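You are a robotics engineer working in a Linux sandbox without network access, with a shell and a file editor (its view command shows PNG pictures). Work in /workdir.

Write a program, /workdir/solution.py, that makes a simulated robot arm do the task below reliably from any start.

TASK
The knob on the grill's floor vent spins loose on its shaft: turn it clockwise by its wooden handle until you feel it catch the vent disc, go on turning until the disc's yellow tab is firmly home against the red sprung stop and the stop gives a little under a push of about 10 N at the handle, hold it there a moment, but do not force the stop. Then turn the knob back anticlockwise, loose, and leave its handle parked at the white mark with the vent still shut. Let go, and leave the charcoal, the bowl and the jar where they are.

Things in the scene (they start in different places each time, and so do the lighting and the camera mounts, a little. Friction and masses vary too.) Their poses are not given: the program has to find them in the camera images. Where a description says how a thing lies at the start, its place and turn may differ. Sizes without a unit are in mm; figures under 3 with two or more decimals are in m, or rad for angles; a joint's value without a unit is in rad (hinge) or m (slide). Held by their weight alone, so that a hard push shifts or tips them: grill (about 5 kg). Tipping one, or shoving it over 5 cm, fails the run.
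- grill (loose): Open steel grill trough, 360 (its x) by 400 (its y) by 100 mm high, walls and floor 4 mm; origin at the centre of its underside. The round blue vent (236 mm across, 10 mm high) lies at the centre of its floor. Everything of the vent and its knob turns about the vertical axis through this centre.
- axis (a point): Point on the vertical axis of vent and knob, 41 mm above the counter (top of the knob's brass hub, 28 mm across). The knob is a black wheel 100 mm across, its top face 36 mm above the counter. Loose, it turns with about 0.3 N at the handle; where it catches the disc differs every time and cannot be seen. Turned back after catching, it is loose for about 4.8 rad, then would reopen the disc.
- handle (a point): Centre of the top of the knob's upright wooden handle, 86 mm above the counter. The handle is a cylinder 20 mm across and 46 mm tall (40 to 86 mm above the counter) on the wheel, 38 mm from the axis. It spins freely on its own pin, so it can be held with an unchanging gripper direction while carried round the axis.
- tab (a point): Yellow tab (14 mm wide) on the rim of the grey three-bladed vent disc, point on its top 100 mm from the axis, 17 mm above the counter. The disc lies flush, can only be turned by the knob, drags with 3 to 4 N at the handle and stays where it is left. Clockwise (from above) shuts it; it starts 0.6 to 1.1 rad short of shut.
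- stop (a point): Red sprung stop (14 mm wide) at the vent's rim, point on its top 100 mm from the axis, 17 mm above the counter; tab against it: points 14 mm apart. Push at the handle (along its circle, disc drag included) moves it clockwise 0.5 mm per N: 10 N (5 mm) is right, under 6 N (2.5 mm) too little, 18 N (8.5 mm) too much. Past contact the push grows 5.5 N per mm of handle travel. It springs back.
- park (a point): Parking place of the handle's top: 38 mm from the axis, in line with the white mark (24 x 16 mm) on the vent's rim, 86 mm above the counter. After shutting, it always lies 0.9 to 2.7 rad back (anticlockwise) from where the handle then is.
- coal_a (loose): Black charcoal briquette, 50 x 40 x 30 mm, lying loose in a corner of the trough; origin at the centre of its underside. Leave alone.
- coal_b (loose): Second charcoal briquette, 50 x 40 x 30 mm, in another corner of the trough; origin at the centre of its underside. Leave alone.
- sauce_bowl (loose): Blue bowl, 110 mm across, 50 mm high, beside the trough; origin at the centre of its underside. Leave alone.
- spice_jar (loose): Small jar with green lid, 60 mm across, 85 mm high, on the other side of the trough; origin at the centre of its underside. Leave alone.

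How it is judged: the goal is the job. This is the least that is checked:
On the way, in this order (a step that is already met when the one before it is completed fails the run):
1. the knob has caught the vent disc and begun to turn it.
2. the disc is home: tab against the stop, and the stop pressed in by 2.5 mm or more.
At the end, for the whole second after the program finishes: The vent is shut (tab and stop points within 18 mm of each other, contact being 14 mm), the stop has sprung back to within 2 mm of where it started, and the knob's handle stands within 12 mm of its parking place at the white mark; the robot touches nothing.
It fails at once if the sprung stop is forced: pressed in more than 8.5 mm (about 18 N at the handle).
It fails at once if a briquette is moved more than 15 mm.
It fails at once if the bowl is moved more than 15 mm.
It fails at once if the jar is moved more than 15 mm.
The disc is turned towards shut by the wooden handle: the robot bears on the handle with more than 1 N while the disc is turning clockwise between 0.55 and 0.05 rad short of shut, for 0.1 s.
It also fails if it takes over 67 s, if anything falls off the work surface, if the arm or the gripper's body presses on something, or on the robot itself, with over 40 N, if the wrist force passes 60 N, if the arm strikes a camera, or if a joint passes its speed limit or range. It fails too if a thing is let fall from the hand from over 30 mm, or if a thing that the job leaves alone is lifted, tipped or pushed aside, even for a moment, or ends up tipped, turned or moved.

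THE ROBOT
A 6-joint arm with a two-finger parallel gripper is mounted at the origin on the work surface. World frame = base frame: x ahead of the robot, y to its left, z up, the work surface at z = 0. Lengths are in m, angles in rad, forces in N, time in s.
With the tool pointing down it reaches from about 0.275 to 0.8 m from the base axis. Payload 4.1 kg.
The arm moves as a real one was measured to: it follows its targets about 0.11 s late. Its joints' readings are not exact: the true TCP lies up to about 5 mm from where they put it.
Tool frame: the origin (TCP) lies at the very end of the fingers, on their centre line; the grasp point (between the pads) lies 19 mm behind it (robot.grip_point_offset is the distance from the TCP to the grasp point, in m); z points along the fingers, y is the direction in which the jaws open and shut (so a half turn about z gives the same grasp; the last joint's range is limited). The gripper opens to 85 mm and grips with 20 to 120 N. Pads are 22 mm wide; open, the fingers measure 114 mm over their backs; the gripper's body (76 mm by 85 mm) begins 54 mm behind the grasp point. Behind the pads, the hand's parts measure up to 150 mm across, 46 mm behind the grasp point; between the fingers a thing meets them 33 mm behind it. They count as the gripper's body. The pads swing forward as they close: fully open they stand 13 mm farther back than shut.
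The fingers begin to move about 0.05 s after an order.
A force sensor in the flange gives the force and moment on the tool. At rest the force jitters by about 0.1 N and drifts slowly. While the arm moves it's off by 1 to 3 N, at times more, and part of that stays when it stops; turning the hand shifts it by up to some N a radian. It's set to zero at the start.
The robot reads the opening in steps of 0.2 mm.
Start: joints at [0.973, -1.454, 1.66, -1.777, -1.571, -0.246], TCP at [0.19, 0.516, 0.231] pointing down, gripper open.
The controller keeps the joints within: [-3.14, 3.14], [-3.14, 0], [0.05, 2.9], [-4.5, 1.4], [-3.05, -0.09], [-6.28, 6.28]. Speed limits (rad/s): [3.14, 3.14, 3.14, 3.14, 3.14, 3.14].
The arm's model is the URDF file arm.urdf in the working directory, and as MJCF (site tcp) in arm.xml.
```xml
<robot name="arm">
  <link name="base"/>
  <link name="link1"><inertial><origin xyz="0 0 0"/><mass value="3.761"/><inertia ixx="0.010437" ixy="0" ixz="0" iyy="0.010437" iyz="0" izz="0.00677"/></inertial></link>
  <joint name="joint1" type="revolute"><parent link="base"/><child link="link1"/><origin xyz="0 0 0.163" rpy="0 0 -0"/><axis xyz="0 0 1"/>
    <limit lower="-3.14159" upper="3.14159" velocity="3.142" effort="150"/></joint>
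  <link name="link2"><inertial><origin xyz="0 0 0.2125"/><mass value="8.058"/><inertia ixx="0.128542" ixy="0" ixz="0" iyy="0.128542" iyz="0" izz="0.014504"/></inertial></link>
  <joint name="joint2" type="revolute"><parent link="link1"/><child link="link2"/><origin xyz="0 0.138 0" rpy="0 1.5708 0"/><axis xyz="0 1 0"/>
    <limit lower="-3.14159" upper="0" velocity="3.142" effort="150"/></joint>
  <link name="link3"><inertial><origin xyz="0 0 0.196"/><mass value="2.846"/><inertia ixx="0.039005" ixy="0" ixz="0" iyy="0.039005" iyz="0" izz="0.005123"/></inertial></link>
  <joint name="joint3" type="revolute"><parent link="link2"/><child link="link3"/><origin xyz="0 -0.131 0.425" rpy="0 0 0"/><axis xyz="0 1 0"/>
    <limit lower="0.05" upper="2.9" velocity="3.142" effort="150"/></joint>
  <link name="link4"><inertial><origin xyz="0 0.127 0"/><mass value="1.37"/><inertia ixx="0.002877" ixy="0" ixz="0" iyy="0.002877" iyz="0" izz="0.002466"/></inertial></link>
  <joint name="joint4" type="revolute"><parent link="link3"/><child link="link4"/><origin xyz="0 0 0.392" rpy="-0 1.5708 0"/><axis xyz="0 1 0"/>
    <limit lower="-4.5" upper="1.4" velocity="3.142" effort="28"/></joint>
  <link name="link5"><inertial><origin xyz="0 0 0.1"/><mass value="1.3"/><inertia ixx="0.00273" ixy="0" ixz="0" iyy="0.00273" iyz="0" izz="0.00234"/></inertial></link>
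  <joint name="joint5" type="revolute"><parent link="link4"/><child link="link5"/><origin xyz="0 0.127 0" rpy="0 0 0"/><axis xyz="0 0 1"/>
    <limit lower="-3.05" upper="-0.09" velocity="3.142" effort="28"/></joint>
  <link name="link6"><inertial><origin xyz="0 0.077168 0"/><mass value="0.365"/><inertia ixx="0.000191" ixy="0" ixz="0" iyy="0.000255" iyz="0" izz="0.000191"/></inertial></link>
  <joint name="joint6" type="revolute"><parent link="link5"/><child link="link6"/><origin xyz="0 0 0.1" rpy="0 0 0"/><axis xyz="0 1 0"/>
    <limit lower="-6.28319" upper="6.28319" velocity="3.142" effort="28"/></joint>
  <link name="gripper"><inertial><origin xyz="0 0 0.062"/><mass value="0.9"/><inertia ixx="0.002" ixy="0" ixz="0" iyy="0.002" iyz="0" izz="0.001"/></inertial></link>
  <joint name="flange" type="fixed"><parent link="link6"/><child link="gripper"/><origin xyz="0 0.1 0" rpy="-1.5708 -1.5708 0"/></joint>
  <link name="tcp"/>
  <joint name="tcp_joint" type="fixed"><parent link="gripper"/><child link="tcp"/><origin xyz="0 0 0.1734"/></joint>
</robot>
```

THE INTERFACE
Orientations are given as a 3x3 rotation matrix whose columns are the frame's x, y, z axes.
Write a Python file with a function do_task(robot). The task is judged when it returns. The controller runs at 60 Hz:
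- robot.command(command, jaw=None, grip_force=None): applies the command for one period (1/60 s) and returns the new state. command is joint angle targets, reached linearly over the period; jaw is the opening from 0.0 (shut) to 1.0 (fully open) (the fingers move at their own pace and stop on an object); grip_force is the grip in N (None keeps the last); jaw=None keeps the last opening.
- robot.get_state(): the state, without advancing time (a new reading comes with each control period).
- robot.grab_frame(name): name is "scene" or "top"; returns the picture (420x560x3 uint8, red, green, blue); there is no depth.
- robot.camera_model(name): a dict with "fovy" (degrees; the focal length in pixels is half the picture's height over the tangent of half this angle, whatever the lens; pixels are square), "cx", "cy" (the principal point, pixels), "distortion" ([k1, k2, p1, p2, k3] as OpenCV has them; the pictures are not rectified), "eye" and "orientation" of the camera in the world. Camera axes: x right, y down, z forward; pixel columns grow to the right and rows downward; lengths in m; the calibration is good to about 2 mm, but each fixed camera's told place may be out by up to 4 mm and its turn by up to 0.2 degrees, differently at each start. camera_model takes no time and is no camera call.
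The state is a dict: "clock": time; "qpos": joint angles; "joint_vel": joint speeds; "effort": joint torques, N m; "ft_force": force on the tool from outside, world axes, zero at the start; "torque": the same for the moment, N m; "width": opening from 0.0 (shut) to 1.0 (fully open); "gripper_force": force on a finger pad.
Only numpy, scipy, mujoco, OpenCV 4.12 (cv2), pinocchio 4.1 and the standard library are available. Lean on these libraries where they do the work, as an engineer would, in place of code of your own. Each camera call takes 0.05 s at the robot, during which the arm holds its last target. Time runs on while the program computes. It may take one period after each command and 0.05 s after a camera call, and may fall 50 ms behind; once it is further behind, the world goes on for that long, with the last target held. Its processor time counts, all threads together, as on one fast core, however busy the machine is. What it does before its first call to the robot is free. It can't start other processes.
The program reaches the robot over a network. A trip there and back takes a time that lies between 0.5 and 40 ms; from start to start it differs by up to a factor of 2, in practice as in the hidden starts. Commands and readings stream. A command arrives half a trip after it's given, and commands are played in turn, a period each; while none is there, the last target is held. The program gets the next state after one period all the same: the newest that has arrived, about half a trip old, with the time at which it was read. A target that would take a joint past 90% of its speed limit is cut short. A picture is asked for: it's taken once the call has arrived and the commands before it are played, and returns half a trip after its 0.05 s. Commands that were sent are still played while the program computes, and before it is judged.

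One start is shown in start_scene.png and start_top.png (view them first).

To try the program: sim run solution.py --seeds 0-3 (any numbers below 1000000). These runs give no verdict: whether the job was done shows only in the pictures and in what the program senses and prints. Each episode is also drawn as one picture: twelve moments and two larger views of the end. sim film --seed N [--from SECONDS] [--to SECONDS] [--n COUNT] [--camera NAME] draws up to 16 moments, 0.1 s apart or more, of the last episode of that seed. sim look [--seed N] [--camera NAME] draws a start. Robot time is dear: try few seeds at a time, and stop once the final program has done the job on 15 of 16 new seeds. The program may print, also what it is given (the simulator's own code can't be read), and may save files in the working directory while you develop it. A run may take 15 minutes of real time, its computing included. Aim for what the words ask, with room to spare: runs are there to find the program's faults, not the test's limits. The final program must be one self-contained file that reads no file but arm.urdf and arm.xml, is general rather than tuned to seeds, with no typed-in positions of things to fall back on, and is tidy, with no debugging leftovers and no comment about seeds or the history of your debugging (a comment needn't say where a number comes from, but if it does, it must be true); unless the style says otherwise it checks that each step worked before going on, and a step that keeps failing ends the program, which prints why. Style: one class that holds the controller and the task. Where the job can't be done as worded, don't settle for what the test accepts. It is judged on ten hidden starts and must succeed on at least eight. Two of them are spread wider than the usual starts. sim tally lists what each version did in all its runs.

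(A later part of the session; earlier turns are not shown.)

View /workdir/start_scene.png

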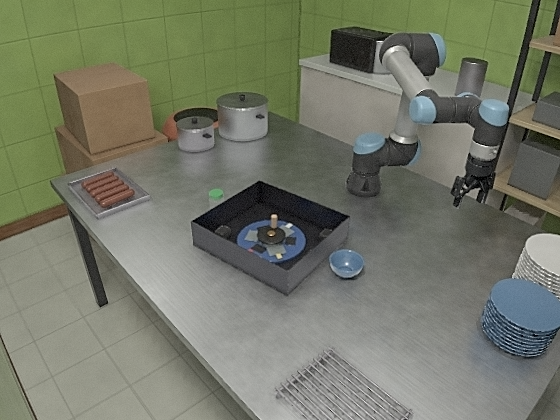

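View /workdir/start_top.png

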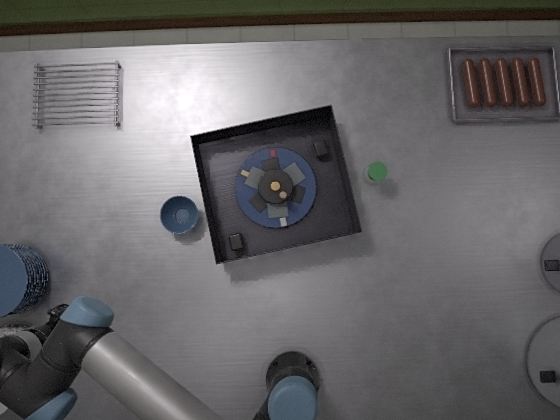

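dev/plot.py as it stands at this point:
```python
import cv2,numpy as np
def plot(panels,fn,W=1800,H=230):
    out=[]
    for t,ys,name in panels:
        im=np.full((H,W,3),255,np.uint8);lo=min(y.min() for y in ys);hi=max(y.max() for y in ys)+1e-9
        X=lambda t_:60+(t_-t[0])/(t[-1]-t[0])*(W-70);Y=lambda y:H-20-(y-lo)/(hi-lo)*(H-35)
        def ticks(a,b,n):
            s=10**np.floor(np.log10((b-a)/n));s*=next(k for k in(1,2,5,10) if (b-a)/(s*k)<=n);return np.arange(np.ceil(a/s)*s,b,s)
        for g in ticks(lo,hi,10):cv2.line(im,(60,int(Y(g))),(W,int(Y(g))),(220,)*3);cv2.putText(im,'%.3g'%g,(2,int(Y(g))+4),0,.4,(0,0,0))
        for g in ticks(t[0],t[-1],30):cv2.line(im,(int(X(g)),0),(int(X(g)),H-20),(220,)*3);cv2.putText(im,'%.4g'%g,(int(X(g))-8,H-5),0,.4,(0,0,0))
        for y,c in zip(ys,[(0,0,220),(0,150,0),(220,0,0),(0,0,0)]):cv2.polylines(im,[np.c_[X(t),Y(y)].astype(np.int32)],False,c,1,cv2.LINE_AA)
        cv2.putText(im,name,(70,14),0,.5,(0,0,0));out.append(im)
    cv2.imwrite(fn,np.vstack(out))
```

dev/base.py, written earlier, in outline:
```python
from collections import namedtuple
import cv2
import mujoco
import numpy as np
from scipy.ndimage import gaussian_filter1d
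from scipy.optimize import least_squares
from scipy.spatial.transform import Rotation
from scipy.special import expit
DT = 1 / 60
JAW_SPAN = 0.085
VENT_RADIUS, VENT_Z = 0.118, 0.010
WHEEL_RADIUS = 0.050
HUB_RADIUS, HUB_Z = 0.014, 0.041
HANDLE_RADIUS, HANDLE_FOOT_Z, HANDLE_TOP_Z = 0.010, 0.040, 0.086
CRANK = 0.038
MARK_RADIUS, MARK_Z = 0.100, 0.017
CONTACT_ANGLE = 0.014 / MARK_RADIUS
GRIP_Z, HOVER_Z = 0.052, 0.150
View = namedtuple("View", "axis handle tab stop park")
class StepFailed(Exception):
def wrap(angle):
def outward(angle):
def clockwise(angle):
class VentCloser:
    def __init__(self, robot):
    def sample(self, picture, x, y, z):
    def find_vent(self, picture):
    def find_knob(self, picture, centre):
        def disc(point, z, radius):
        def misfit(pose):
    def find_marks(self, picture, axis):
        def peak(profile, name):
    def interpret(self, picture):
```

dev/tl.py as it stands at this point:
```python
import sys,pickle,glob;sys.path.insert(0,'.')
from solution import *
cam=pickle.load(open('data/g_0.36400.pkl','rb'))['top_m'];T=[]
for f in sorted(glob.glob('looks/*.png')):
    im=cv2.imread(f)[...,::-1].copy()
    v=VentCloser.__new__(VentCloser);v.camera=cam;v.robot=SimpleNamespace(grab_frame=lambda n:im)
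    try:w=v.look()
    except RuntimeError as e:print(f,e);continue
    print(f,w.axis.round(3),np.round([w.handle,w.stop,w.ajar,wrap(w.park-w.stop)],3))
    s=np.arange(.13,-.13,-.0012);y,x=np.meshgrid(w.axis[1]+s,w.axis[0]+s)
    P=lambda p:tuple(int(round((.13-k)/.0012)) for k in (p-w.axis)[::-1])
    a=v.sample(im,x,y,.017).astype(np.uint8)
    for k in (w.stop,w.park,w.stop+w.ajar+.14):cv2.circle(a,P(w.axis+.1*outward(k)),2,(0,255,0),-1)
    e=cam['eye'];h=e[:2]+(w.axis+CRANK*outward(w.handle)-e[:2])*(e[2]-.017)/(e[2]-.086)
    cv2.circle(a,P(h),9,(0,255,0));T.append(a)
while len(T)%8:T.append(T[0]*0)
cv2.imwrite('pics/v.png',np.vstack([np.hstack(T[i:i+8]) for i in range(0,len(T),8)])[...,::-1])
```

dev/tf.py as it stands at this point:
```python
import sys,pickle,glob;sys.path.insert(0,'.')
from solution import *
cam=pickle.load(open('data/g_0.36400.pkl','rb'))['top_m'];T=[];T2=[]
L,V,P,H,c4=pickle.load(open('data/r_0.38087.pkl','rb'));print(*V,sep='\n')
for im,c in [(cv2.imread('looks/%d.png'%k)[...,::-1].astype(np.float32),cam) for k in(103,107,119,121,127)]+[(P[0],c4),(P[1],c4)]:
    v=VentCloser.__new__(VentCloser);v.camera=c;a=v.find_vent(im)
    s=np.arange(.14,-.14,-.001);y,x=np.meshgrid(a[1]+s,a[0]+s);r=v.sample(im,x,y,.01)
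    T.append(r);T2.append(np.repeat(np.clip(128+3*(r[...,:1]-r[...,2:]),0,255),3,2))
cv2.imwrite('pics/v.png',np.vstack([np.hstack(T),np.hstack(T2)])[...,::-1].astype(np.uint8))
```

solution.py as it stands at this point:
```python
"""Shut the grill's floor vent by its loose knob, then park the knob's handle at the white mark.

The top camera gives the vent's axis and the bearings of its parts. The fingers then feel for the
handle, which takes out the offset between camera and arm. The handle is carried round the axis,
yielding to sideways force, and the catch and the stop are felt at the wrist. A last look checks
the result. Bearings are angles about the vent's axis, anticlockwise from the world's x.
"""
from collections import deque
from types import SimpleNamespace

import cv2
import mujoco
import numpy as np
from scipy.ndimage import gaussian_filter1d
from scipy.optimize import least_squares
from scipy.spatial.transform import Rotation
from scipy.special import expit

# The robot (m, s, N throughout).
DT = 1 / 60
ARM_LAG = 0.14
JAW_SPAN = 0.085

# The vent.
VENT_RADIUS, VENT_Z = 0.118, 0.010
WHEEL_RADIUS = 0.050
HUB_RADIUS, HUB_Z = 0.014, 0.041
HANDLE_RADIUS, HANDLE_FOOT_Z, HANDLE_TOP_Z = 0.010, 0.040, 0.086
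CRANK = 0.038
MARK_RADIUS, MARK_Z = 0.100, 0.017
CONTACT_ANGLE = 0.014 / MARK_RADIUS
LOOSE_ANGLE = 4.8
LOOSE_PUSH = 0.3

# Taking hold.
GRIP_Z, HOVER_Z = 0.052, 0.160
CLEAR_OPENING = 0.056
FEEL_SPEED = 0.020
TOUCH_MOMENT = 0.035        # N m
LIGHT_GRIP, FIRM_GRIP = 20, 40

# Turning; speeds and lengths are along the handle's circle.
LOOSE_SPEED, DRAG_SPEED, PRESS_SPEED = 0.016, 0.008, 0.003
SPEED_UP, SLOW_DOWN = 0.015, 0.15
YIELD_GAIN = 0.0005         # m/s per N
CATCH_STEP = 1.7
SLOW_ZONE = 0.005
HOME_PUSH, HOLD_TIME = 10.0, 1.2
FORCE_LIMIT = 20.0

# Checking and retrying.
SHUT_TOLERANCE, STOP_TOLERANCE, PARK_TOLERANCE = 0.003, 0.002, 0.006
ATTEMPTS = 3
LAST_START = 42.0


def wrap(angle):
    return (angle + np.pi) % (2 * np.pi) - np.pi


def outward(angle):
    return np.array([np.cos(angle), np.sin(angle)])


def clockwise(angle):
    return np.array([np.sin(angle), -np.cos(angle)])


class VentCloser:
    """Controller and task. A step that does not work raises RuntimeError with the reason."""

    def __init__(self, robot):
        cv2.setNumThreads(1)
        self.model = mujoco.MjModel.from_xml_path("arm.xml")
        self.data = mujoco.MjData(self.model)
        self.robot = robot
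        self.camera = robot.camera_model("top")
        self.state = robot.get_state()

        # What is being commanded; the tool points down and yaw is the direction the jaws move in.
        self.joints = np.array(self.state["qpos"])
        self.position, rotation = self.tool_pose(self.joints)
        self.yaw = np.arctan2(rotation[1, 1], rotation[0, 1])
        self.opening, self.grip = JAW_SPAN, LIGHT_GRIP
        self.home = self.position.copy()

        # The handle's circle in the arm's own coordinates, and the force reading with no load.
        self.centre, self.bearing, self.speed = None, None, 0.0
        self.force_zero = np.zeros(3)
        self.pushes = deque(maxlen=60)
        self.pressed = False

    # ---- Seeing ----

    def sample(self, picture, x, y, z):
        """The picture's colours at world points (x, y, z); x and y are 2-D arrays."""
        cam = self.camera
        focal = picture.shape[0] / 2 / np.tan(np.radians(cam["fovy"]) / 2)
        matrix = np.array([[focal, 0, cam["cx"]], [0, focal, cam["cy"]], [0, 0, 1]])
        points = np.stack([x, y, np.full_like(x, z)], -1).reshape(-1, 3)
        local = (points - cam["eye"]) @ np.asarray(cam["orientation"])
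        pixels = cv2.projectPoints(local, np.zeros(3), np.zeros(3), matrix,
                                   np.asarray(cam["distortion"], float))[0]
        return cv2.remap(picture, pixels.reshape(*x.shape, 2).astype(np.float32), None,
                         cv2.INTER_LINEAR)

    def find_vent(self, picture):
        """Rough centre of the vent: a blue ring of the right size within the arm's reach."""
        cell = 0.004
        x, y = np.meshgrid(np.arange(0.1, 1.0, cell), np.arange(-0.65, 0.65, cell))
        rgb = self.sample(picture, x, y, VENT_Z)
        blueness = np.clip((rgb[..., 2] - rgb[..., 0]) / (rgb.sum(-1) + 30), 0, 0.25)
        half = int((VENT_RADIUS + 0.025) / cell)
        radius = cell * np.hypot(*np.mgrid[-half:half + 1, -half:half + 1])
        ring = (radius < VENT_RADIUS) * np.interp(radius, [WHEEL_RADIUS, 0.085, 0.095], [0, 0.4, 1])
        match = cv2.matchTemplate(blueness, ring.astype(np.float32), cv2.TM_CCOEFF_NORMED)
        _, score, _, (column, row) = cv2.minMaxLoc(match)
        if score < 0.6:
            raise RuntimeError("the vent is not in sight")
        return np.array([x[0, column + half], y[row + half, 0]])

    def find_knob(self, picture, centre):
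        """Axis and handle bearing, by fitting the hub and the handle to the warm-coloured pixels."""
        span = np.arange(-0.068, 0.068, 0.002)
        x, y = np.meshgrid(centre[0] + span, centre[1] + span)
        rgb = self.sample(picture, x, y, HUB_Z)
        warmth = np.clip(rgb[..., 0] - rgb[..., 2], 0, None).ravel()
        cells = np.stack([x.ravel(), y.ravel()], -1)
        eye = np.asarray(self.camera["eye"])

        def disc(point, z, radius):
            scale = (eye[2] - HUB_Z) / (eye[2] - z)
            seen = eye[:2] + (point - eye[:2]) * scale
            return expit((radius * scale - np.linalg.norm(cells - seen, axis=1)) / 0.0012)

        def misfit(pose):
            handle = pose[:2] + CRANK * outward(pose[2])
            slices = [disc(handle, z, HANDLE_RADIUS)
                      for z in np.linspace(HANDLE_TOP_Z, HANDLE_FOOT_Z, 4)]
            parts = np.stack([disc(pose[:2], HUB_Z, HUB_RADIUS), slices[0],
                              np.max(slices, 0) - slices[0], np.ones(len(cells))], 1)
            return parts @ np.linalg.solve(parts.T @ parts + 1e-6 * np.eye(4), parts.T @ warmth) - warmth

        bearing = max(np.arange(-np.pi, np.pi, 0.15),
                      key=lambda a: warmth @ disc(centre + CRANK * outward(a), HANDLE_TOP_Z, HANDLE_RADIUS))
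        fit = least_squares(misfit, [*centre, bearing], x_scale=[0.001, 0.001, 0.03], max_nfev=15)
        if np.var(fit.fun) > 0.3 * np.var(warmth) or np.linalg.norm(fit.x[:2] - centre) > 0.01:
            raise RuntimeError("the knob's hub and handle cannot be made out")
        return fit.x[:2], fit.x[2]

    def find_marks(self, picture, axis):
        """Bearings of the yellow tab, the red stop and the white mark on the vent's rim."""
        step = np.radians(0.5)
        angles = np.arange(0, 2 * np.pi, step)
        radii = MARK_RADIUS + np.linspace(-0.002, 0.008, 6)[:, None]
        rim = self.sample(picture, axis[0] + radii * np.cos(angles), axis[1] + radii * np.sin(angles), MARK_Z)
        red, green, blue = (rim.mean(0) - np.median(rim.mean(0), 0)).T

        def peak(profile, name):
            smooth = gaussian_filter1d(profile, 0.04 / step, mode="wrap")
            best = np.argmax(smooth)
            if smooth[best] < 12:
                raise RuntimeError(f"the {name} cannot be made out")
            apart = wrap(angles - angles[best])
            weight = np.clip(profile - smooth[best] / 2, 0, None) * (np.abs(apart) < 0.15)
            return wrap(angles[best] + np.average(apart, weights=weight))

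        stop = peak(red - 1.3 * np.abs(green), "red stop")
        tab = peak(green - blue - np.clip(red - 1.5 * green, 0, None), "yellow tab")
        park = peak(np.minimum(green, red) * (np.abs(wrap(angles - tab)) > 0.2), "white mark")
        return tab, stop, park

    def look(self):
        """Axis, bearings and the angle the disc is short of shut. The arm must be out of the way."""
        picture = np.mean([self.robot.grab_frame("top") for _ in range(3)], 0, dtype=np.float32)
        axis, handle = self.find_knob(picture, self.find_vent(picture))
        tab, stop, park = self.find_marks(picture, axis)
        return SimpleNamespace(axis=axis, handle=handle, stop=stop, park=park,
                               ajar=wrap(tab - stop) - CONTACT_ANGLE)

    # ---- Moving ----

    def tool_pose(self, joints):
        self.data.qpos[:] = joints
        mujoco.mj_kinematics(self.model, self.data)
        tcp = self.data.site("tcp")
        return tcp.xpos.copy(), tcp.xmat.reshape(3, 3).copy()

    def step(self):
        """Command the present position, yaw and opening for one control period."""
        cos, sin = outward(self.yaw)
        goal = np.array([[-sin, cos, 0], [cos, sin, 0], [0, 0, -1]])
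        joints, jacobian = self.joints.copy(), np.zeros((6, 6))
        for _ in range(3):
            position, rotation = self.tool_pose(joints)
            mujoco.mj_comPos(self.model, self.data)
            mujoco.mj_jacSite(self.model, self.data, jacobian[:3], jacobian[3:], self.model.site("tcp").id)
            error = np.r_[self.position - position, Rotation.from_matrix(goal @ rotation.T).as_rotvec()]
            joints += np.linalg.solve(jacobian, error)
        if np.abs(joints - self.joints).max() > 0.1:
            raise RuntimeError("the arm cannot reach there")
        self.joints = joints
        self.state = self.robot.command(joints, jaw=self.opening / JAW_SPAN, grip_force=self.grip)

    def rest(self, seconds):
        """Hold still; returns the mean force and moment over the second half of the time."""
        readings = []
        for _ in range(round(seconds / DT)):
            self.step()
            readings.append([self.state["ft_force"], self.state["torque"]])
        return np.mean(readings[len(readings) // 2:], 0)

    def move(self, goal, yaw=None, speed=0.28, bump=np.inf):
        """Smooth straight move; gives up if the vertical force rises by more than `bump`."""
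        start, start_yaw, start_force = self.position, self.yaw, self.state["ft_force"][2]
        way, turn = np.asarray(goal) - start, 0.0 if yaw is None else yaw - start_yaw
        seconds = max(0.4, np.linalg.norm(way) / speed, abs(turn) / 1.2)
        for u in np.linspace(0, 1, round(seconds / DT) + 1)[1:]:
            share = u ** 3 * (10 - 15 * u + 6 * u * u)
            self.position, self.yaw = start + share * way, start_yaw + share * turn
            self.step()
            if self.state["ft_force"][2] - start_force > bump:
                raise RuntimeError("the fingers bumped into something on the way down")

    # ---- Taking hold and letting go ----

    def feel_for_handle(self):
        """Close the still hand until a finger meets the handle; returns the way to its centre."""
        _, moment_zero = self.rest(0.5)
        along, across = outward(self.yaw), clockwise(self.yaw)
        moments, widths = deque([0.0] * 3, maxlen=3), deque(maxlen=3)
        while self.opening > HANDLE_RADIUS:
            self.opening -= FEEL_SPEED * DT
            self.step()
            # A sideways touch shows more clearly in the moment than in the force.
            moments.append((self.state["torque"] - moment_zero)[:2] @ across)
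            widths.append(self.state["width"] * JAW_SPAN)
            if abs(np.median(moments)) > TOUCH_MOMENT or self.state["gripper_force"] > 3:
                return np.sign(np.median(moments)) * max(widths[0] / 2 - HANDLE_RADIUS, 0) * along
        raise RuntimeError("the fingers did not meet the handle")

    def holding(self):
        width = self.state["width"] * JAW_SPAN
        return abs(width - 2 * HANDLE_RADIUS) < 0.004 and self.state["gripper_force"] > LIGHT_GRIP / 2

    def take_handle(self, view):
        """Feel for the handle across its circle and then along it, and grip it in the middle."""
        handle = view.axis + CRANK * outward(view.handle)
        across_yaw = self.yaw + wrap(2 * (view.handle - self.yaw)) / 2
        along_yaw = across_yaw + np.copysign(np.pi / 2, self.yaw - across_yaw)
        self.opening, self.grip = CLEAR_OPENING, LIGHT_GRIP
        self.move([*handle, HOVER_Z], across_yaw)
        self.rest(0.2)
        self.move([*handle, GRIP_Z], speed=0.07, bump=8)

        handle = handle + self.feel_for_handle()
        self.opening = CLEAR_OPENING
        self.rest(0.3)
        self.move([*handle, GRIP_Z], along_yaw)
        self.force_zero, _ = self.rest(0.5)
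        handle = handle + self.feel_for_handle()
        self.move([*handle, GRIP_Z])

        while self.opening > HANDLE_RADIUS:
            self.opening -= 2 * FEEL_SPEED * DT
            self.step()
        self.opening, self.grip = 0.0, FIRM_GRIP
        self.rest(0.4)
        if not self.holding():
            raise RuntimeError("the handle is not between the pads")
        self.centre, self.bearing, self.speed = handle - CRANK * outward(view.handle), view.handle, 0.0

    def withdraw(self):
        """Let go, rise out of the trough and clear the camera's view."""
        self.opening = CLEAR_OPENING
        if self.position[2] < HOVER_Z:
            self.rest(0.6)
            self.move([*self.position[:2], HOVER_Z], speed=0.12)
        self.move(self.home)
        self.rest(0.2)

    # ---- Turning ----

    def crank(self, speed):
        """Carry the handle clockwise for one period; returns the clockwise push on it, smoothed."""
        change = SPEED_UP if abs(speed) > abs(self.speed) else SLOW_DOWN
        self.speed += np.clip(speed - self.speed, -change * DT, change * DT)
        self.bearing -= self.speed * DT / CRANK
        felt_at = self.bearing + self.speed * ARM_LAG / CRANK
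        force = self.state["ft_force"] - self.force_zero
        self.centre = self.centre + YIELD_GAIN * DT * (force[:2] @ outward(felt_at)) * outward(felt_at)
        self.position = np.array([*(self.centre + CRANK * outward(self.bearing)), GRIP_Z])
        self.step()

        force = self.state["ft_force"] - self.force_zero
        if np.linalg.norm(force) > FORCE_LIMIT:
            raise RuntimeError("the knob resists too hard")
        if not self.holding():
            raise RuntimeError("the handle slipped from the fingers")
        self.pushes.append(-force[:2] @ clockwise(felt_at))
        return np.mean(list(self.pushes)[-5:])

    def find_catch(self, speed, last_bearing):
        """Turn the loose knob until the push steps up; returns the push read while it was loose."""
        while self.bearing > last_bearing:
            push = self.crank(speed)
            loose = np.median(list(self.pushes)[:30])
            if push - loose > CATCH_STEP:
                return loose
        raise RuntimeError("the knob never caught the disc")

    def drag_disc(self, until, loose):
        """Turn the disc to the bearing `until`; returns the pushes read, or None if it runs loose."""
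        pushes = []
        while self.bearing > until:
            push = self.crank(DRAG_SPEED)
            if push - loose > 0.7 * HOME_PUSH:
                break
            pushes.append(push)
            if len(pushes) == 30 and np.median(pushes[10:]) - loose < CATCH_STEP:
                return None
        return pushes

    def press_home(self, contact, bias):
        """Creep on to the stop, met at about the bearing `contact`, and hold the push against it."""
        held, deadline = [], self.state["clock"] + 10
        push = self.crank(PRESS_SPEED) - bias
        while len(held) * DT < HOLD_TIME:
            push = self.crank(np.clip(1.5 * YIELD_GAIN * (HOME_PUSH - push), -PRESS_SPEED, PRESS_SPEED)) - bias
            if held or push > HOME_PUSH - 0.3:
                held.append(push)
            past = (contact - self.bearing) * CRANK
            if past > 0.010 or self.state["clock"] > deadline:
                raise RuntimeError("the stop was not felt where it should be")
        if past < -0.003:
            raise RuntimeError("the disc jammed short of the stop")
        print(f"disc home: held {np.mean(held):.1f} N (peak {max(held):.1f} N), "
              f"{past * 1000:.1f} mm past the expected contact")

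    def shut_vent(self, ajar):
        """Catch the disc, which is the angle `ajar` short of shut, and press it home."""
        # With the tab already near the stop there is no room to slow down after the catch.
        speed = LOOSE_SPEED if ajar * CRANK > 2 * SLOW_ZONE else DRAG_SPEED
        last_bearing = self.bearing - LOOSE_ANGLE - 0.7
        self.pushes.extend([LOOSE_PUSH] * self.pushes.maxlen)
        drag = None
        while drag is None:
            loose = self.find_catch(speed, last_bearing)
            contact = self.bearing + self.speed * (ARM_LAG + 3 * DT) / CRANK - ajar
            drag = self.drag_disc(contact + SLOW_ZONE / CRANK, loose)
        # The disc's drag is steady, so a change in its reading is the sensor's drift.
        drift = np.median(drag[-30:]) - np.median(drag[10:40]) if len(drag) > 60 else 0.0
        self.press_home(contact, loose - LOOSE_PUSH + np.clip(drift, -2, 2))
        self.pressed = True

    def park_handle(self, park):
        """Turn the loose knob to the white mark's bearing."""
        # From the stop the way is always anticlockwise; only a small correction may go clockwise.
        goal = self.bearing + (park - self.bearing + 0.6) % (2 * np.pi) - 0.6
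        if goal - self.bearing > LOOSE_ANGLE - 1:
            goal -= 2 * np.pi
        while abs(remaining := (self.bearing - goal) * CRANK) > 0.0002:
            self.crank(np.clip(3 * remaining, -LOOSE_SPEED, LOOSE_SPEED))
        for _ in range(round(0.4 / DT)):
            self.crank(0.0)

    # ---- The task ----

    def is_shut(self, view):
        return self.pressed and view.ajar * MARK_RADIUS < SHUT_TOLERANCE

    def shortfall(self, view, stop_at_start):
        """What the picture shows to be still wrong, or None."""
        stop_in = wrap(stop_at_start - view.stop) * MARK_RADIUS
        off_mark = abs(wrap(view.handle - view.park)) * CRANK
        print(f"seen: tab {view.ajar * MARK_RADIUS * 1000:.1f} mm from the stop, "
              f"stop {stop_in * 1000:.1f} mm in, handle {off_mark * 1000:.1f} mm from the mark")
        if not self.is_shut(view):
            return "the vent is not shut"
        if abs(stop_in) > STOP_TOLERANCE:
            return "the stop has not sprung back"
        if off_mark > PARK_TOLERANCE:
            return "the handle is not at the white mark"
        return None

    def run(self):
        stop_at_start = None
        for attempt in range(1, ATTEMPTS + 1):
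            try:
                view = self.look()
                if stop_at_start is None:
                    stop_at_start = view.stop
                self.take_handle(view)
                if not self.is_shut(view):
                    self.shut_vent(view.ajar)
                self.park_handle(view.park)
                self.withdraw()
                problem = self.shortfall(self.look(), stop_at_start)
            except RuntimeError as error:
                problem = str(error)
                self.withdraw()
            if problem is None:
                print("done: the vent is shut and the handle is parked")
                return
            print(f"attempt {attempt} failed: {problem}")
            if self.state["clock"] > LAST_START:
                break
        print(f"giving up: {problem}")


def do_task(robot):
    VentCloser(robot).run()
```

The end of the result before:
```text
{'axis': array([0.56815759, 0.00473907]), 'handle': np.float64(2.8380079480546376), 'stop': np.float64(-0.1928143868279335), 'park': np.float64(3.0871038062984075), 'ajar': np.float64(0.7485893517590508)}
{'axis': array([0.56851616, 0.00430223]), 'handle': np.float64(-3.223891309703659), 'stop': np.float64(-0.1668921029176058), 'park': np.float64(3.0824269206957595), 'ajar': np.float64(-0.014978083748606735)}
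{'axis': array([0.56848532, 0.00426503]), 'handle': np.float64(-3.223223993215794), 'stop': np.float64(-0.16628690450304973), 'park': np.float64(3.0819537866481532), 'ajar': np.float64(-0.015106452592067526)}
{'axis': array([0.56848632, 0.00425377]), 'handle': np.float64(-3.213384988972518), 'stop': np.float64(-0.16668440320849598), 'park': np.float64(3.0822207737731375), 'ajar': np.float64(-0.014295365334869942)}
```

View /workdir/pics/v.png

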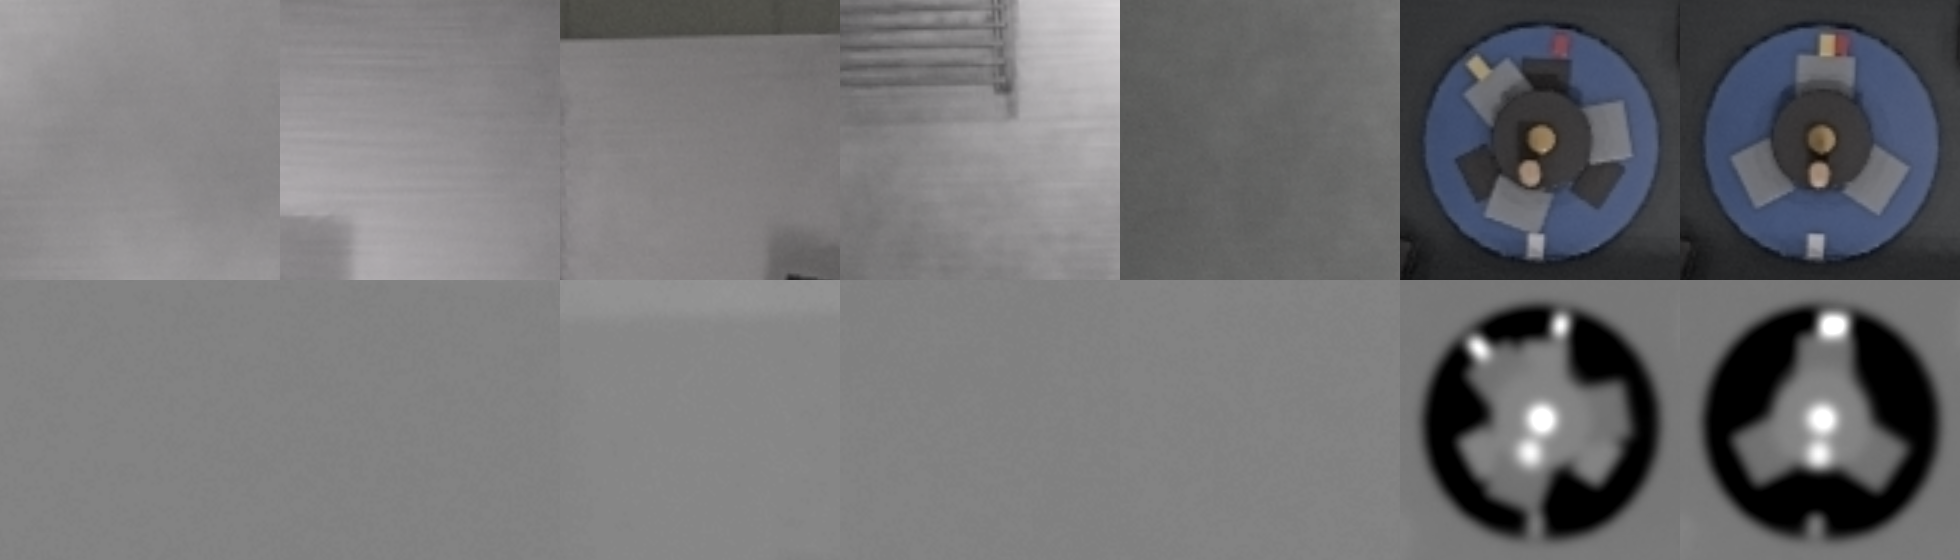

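```bash
cd /workdir; python3 - <<'E'
s=open('solution.py').read()
a=s.index("    def find_vent");b=s.index("    # ---- Moving")
s=s[:a]+'''    def blueness(self, picture, x, y):
        rgb = self.sample(picture, x, y, VENT_Z)
        return np.clip((rgb[..., 2] - rgb[..., 0]) / (rgb.sum(-1) + 30), 0, 0.25)

    def find_vent(self, picture):
        """Rough centre of the vent: a blue ring of the right size within the arm's reach."""
        cell = 0.004
        x, y = np.meshgrid(np.arange(0.1, 1.0, cell), np.arange(-0.65, 0.65, cell))
        blue = self.blueness(picture, x, y)
        half = int((VENT_RADIUS + 0.025) / cell)
        radius = cell * np.hypot(*np.mgrid[-half:half + 1, -half:half + 1])
        ring = (radius < VENT_RADIUS) * np.interp(radius, [WHEEL_RADIUS, 0.085, 0.095], [0, 0.4, 1])
        ring = ring.astype(np.float32)
        likeness = cv2.matchTemplate(blue, ring, cv2.TM_CCOEFF_NORMED)
        contrast = cv2.matchTemplate(blue, ring, cv2.TM_CCOEFF) / (ring.var() * ring.size)
        _, score, _, (column, row) = cv2.minMaxLoc(likeness * (contrast > 0.03))
        if score < 0.6:
            raise RuntimeError("the vent is not in sight")
        return np.array([x[0, column + half], y[row + half, 0]])

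    def find_axis(self, picture, centre):
        """The axis, as the centre of a circle fitted to the vent's outer edge."""
        angles = np.linspace(0, 2 * np.pi, 120, endpoint=False)
        radii = VENT_RADIUS + np.linspace(-0.012, 0.014, 53)[:, None]
        blue = self.blueness(picture, centre[0] + radii * np.cos(angles), centre[1] + radii * np.sin(angles))
        fall = -gaussian_filter1d(blue, 3, axis=0, order=1, mode="nearest")
        weight = np.clip(fall - fall.max(0) / 2, 1e-9, None)
        edge = centre + (outward(angles) * (weight * radii).sum(0) / weight.sum(0)).T
        fit = least_squares(lambda c: np.linalg.norm(edge - c[:2], axis=1) - c[2], [*centre, VENT_RADIUS],
                            loss="cauchy", f_scale=0.001)
        if np.median(np.abs(fit.fun)) > 0.002 or abs(fit.x[2] - VENT_RADIUS) > 0.006:
            raise RuntimeError("the vent's edge cannot be made out")
        return fit.x[:2]

    def find_handle(self, picture, axis):
        """The handle's bearing, by fitting its top and its side to the warm-coloured pixels."""
        span = np.arange(-0.068, 0.068, 0.002)
        x, y = np.meshgrid(axis[0] + span, axis[1] + span)
        rgb = self.sample(picture, x, y, HUB_Z)
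        cells = np.stack([x, y], -1)
        off_hub = np.linalg.norm(cells - axis, axis=-1) > HUB_RADIUS + 0.006
        cells, warmth = cells[off_hub], np.clip(rgb[..., 0] - rgb[..., 2], 0, None)[off_hub]
        eye = np.asarray(self.camera["eye"])

        def section(bearing, z):
            scale = (eye[2] - HUB_Z) / (eye[2] - z)
            seen = eye[:2] + (axis + CRANK * outward(bearing) - eye[:2]) * scale
            return expit((HANDLE_RADIUS * scale - np.linalg.norm(cells - seen, axis=1)) / 0.002)

        def misfit(bearing):
            sections = [section(bearing[0], z) for z in np.linspace(HANDLE_TOP_Z, HANDLE_FOOT_Z, 4)]
            parts = np.stack([sections[0], np.max(sections, 0) - sections[0], np.ones(len(cells))], 1)
            return parts @ nnls(parts, warmth)[0] - warmth

        guess = max(np.arange(-np.pi, np.pi, 0.15), key=lambda a: warmth @ section(a, HANDLE_TOP_Z))
        fit = least_squares(misfit, [guess], max_nfev=15)
        if np.var(fit.fun) > 0.6 * np.var(warmth):
            raise RuntimeError("the handle cannot be made out")
        return wrap(fit.x[0])

    def find_marks(self, picture, axis):
        """Bearings of the yellow tab, the red stop and the white mark on the vent's rim."""
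        step = np.radians(0.5)
        angles = np.arange(0, 2 * np.pi, step)
        radii = MARK_RADIUS + np.linspace(-0.002, 0.008, 6)[:, None]
        rim = self.sample(picture, axis[0] + radii * np.cos(angles), axis[1] + radii * np.sin(angles), MARK_Z)
        red, green, blue = (rim.mean(0) - np.median(rim.mean(0), 0)).T
        brightness = 0.299 * red + 0.587 * green + 0.114 * blue

        def peak(profile, name):
            smooth = gaussian_filter1d(profile, 0.04 / step, mode="wrap")
            best = np.argmax(smooth)
            if smooth[best] < 12:
                raise RuntimeError(f"the {name} cannot be made out")
            apart = wrap(angles - angles[best])
            weight = np.clip(profile - smooth[best] / 2, 0, None) * (np.abs(apart) < 0.15)
            return wrap(angles[best] + np.average(apart, weights=weight))

        # The camera blurs colour more than brightness, so the tab is placed by its brightness.
        near_tab = np.abs(wrap(angles - peak(green - blue, "yellow tab"))) < 0.2
        return (peak(brightness * near_tab, "yellow tab"), peak(red - 1.3 * np.abs(green), "red stop"),
                peak(np.minimum(green, red) * ~near_tab, "white mark"))

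    def look(self):
        """The axis, the bearings, and the angle the disc is short of shut. The arm must be clear."""
        picture = np.mean([self.robot.grab_frame("top") for _ in range(3)], 0, dtype=np.float32)
        axis = self.find_axis(picture, self.find_vent(picture))
        handle = self.find_handle(picture, axis)
        tab, stop, park = self.find_marks(picture, axis)
        # The stop is measured once, before the tab's colour can run into it.
        if self.stop is None:
            self.stop = stop
        return SimpleNamespace(axis=axis, handle=handle, park=park,
                               ajar=wrap(tab - self.stop) - CONTACT_ANGLE)

'''+s[b:]
s=s.replace("import least_squares","import least_squares, nnls")
s=s.replace("""        self.pressed = False
""","""
        # The stop's bearing at rest, and whether the disc has been pressed against it.
        self.stop, self.pressed = None, False
""")
a=s.index("    def shortfall");b=s.index("                self.take_handle(view)")
s=s[:a]+'''    def shortfall(self, view):
        """What the picture shows to be still wrong, or None."""
        gap = view.ajar * MARK_RADIUS
        off_mark = abs(wrap(view.handle - view.park)) * CRANK
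        print(f"seen: tab {gap * 1000:.1f} mm short of the stop's resting place, "
              f"handle {off_mark * 1000:.1f} mm from the mark")
        if not self.is_shut(view):
            return "the vent is not shut"
        if gap < -STOP_TOLERANCE:
            return "the stop has not sprung back"
        if off_mark > PARK_TOLERANCE:
            return "the handle is not at the white mark"
        return None

    def run(self):
        for attempt in range(1, ATTEMPTS + 1):
            try:
                view = self.look()
'''+s[b:]
s=s.replace("self.shortfall(self.look(), stop_at_start)","self.shortfall(self.look())")
open('solution.py','w').write(s)
t=open('dev/tl.py').read().replace("v.camera=cam;","v.camera=cam;v.stop=None;").replace("w.stop","v.stop")
open('dev/tl.py','w').write(t)
E
python3 dev/tl.py
cat > dev/an.py <<'E'
import sys,pickle,glob,time;sys.path[:0]=['.','dev']
from solution import *
from plot import plot
import os
pan=[]
for f in sorted(glob.glob('data/r_*'),key=os.path.getmtime)[-int(sys.argv[1]):]:
    L,V,P,H,cam=pickle.load(open(f,'rb'))
    v=VentCloser.__new__(VentCloser);v.camera=cam;v.stop=None;W=[]
    for im in(P[0],P[-1]):
        v.robot=SimpleNamespace(grab_frame=lambda n:im);t=time.time();W.append(v.look())
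    try:tab=v.find_marks(H,W[0].axis)[0];h=-(wrap(tab-v.stop)-.14)*100
    except RuntimeError:h=np.nan
    print(f,'axis moved',((W[1].axis-W[0].axis)*1000).round(2),'park turned %.3f'%wrap(W[1].park-W[0].park),'end gap %.2f'%(W[1].ajar*100),'pressed in %.2f'%h,'off mark %.1f'%(wrap(W[1].handle-W[1].park)*38),'%.2fs'%(time.time()-t))
    M=L[L[:,1]==1];a=M[:,13]
    pan.append((M[:,0],[M[:,16],M[:,5]*np.cos(a)+M[:,6]*np.sin(a),M[:,7]],f))
plot(pan,'pics/p0.png')
E
python3 dev/an.py 3
```

View /workdir/pics/v.png

View /workdir/pics/p0.png

```text
looks/100.png [ 0.535 -0.055] [ 2.842 -0.671  0.614 -2.993]
looks/101.png [0.591 0.09 ] [-0.4    0.352  0.856 -2.986]
looks/102.png [ 0.521 -0.055] [-2.538 -0.844  0.642 -2.968]
looks/103.png [ 0.51  -0.147] [-2.134 -0.26   1.015 -3.005]
looks/104.png [ 0.559 -0.037] [-2.716 -0.714  0.833 -2.965]
looks/105.png [0.477 0.163] [-3.067 -0.053  0.72  -3.014]
looks/106.png [ 0.495 -0.005] [-1.317 -0.192  1.079 -3.016]
looks/107.png [0.505 0.007] [-2.85  -0.187  0.97  -2.984]
looks/108.png [ 0.585 -0.041] [-1.025 -0.081  1.048 -3.03 ]
looks/109.png [0.555 0.156] [-1.948 -0.327  0.837 -2.977]
looks/110.png [0.583 0.019] [-2.536  0.086  0.695 -2.977]
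looks/111.png [ 0.593 -0.129] [ 2.931 -0.363  0.678 -2.988]
looks/112.png the vent's edge cannot be made out
looks/113.png [0.515 0.015] [-2.41   0.397  0.681 -3.01 ]
looks/114.png [ 0.491 -0.07 ] [-2.73  -0.312  0.831 -3.025]
looks/115.png [ 0.545 -0.043] [-2.392  0.213  0.981 -3.006]
looks/116.png [0.494 0.029] [-0.961  0.665  0.712 -3.022]
looks/117.png [ 0.528 -0.204] [-2.235 -0.291  0.635 -2.983]
looks/118.png [0.509 0.127] [ 3.04  -0.251  0.613 -3.008]
looks/119.png [0.486 0.095] [-1.879 -0.321  0.846 -2.984]
looks/120.png [ 0.602 -0.085] [-9.960e-01  2.000e-03  1.040e+00 -2.995e+00]
looks/121.png [ 0.577 -0.036] [-2.406  0.144  0.758 -3.014]
looks/122.png [ 0.58  -0.106] [-2.419 -0.567  0.79  -3.031]
looks/123.png [ 0.414 -0.228] [-1.891 -0.708  0.976 -3.025]
looks/124.png [ 0.518 -0.035] [-1.678 -0.163  0.641 -2.981]
looks/125.png [0.511 0.113] [ 0.109  0.021  0.968 -3.041]
looks/126.png [0.501 0.095] [-3.039  0.635  0.934 -2.986]
looks/127.png [ 0.531 -0.01 ] [-2.472  0.223  1.041 -2.995]
looks/128.png [ 0.508 -0.024] [-3.054  0.075  0.604 -3.006]
looks/129.png [ 0.576 -0.19 ] [-2.622  0.45   0.922 -3.015]
looks/130.png [ 0.42  -0.208] [-2.785 -0.804  1.088 -3.028]
looks/131.png [0.512 0.108] [-1.602 -0.217  0.988 -2.979]
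looks/132.png [0.481 0.055] [-1.593  0.151  0.691 -3.056]
looks/133.png [ 0.604 -0.028] [-2.364 -0.236  0.653 -3.026]
looks/134.png [0.539 0.122] [-0.747  0.39   0.98  -2.976]
looks/135.png [0.574 0.051] [-0.277  0.684  0.853 -3.017]
looks/136.png [ 0.524 -0.044] [-2.237 -0.089  0.634 -2.999]
looks/137.png [ 0.537 -0.062] [-2.349  0.358  0.698 -3.004]
looks/138.png [ 0.486 -0.01 ] [-1.695 -0.     0.893 -3.025]
looks/139.png [0.587 0.087] [-2.538 -0.835  1.069 -3.02 ]
data/r_0.36190.pkl axis moved [ 0.01 -0.04] park turned -0.001 end gap -0.47 pressed in 7.05 off mark -0.1 0.16s
data/r_0.39154.pkl axis moved [-0.05 -0.17] park turned -0.001 end gap -0.72 pressed in nan off mark -1.9 0.14s
data/r_0.38087.pkl axis moved [-0.03 -0.01] park turned -0.000 end gap -0.02 pressed in nan off mark 0.2 0.16s
```

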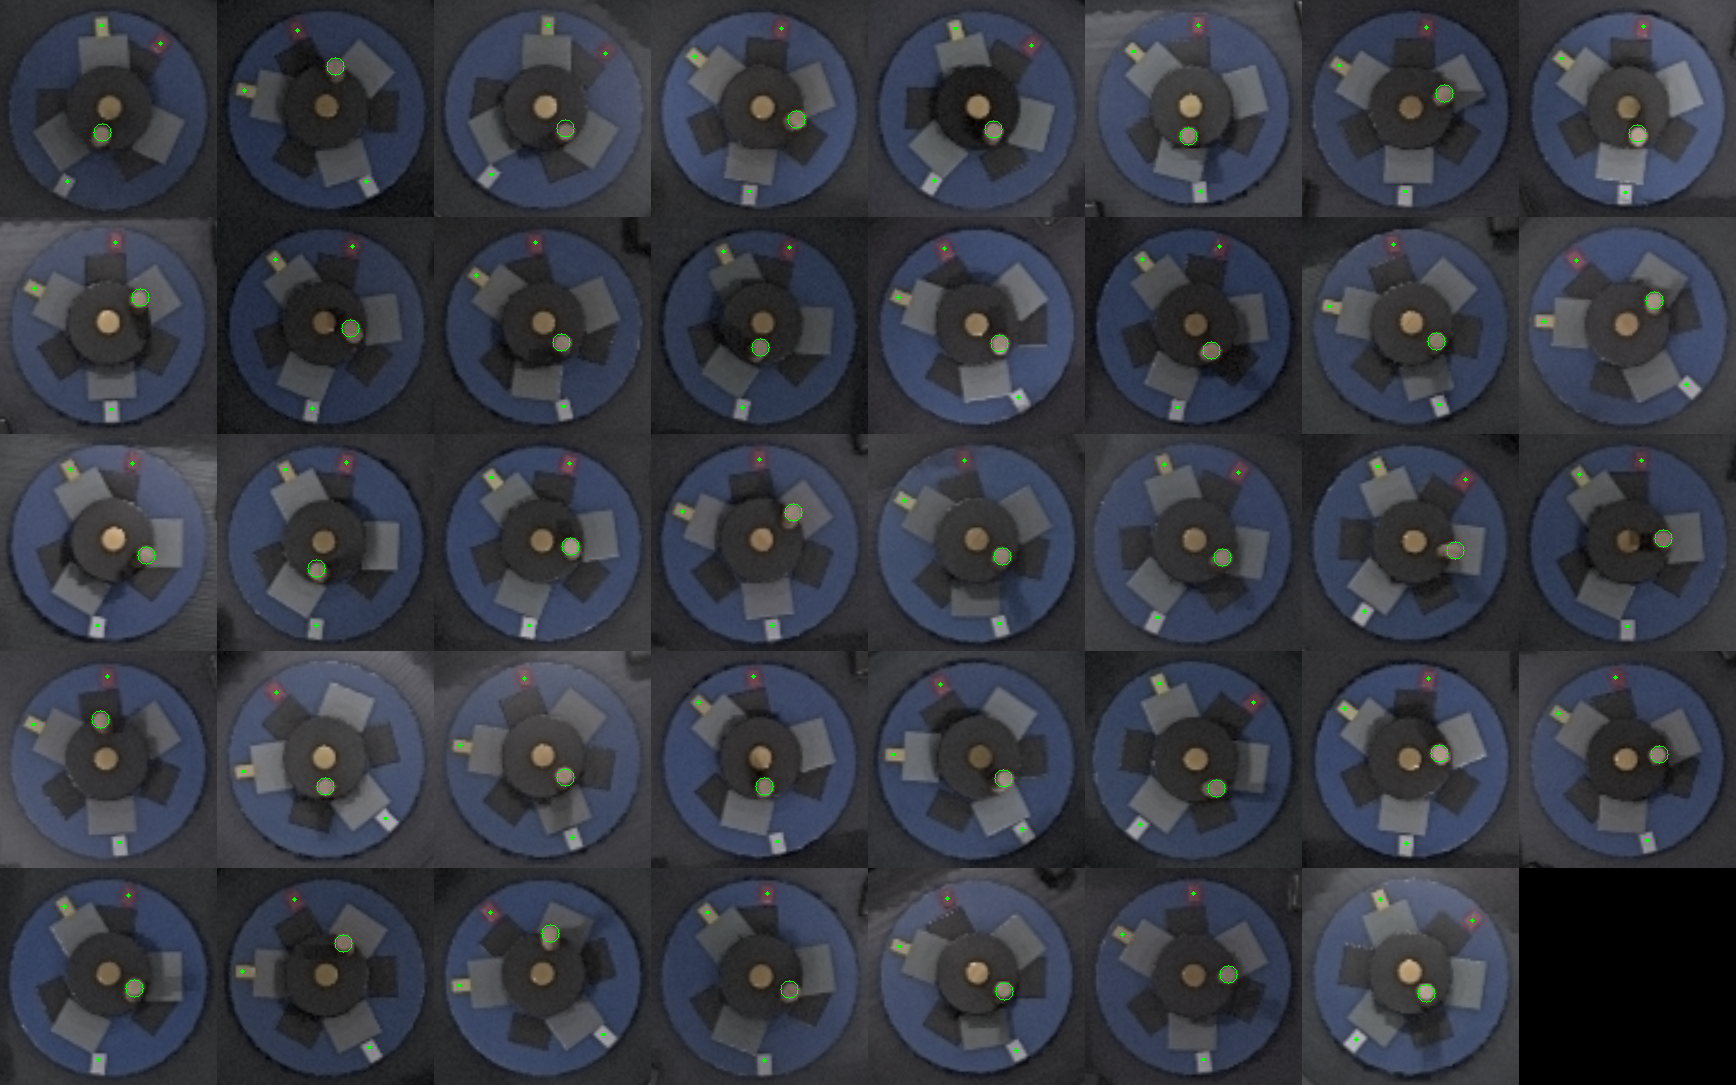

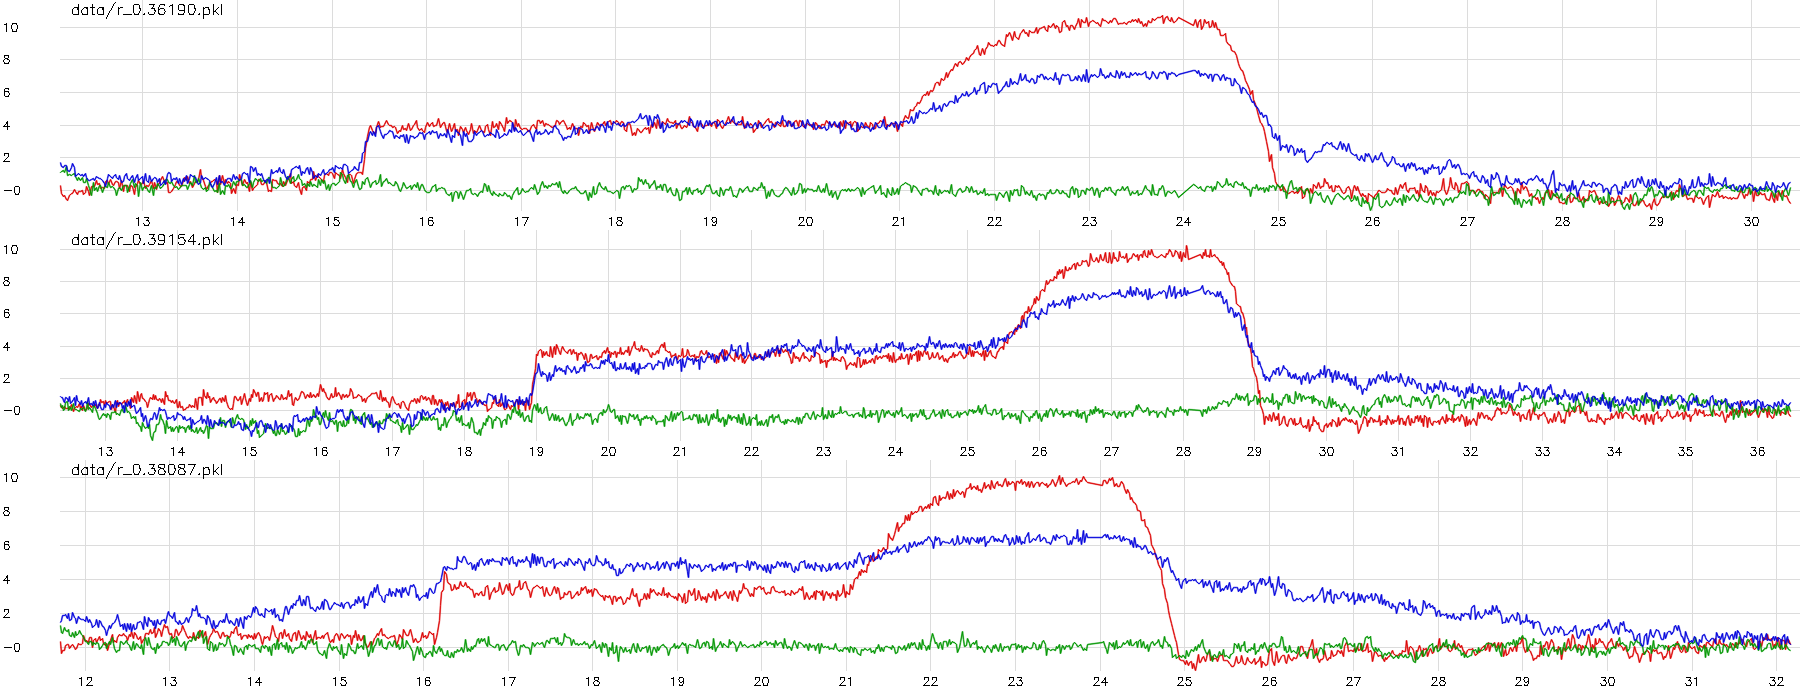

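```bash
cd /workdir; cat > dev/tv.py <<'E'
import sys,pickle,glob;sys.path[:0]=['.','dev']
from solution import *
cam=pickle.load(open('data/g_0.36400.pkl','rb'))['top_m']
fs={'norm':lambda r:np.clip((r[...,2]-r[...,0])/(r.sum(-1)+30),0,.25),'B-R':lambda r:np.clip(r[...,2]-r[...,0],0,None),'B':lambda r:r[...,2],'Y':lambda r:r@np.float32([.299,.587,.114])}
for n,g in fs.items():
  o=[]
  for f in sorted(glob.glob('looks/*.png')):
    im=cv2.imread(f)[...,::-1].astype(np.float32)
    v=VentCloser.__new__(VentCloser);v.camera=cam;c=v.find_vent(im)
    v.blueness=lambda p,x,y:g(v.sample(p,x,y,VENT_Z))
    try:a=v.find_axis(im,c)
    except RuntimeError:continue
    t,s,p=v.find_marks(im,a);o.append(wrap(p-s))
  print(n,len(o),np.mean(o),np.std(o),np.min(o),np.max(o))
import base
class U(pickle.Unpickler):
    def find_class(s,m,n):return base.View if n=='View' else super().find_class(m,n)
T=[]
D=[]
for f in sorted(glob.glob('data/e_*')):
    L,w,pics,im,c=U(open(f,'rb')).load();D.append((c,w.axis,w.stop,[pickle.load(open(f.replace('e_','g_'),'rb'))['top'][0],pics[0],im]))
for f in sorted(glob.glob('data/r_*')):
    L,V,P,H,c=pickle.load(open(f,'rb'));D.append((c,V[0]['axis'],V[0]['stop'],[P[0],H,P[-1]]))
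for c,a,s,ims in D:
    v=VentCloser.__new__(VentCloser);v.camera=c
    an,r=np.meshgrid(s+np.linspace(.45,-.25,351),np.linspace(.125,.07,220));col=[]
    for im in ims:
        p=v.sample(im.astype(np.float32),a[0]+r*np.cos(an),a[1]+r*np.sin(an),.017);p[:,140]=p[:,140]*.5+(0,127,0);p[:,120:121]=255;col.append(p)
    T.append(np.vstack(col))
    try:print([round(wrap(v.find_marks(im.astype(np.float32),a)[0]-s)*100-14,2) for im in ims[1:]])
    except RuntimeError:print('hidden')
cv2.imwrite('pics/v.png',np.hstack(T)[...,::-1].astype(np.uint8))
E
python3 dev/tv.py
```

View /workdir/pics/v.png

```text
norm 39 -3.0041060657026724 0.02134647882846165 -3.056062003353384 -2.9649424824311525
B-R 40 -3.002552536445385 0.012898076794472739 -3.037704032902248 -2.980133210206043
B 40 -3.0047411877411543 0.01239779258902714 -3.0381974853501394 -2.9800939703186557
Y 40 -3.005121904466213 0.012516875137235916 -3.0386088669123823 -2.980303947442744
[np.float64(-5.02), np.float64(-0.76)]
[np.float64(-4.32), np.float64(-0.79)]
[np.float64(-7.15), np.float64(-0.64)]
hidden
hidden
```

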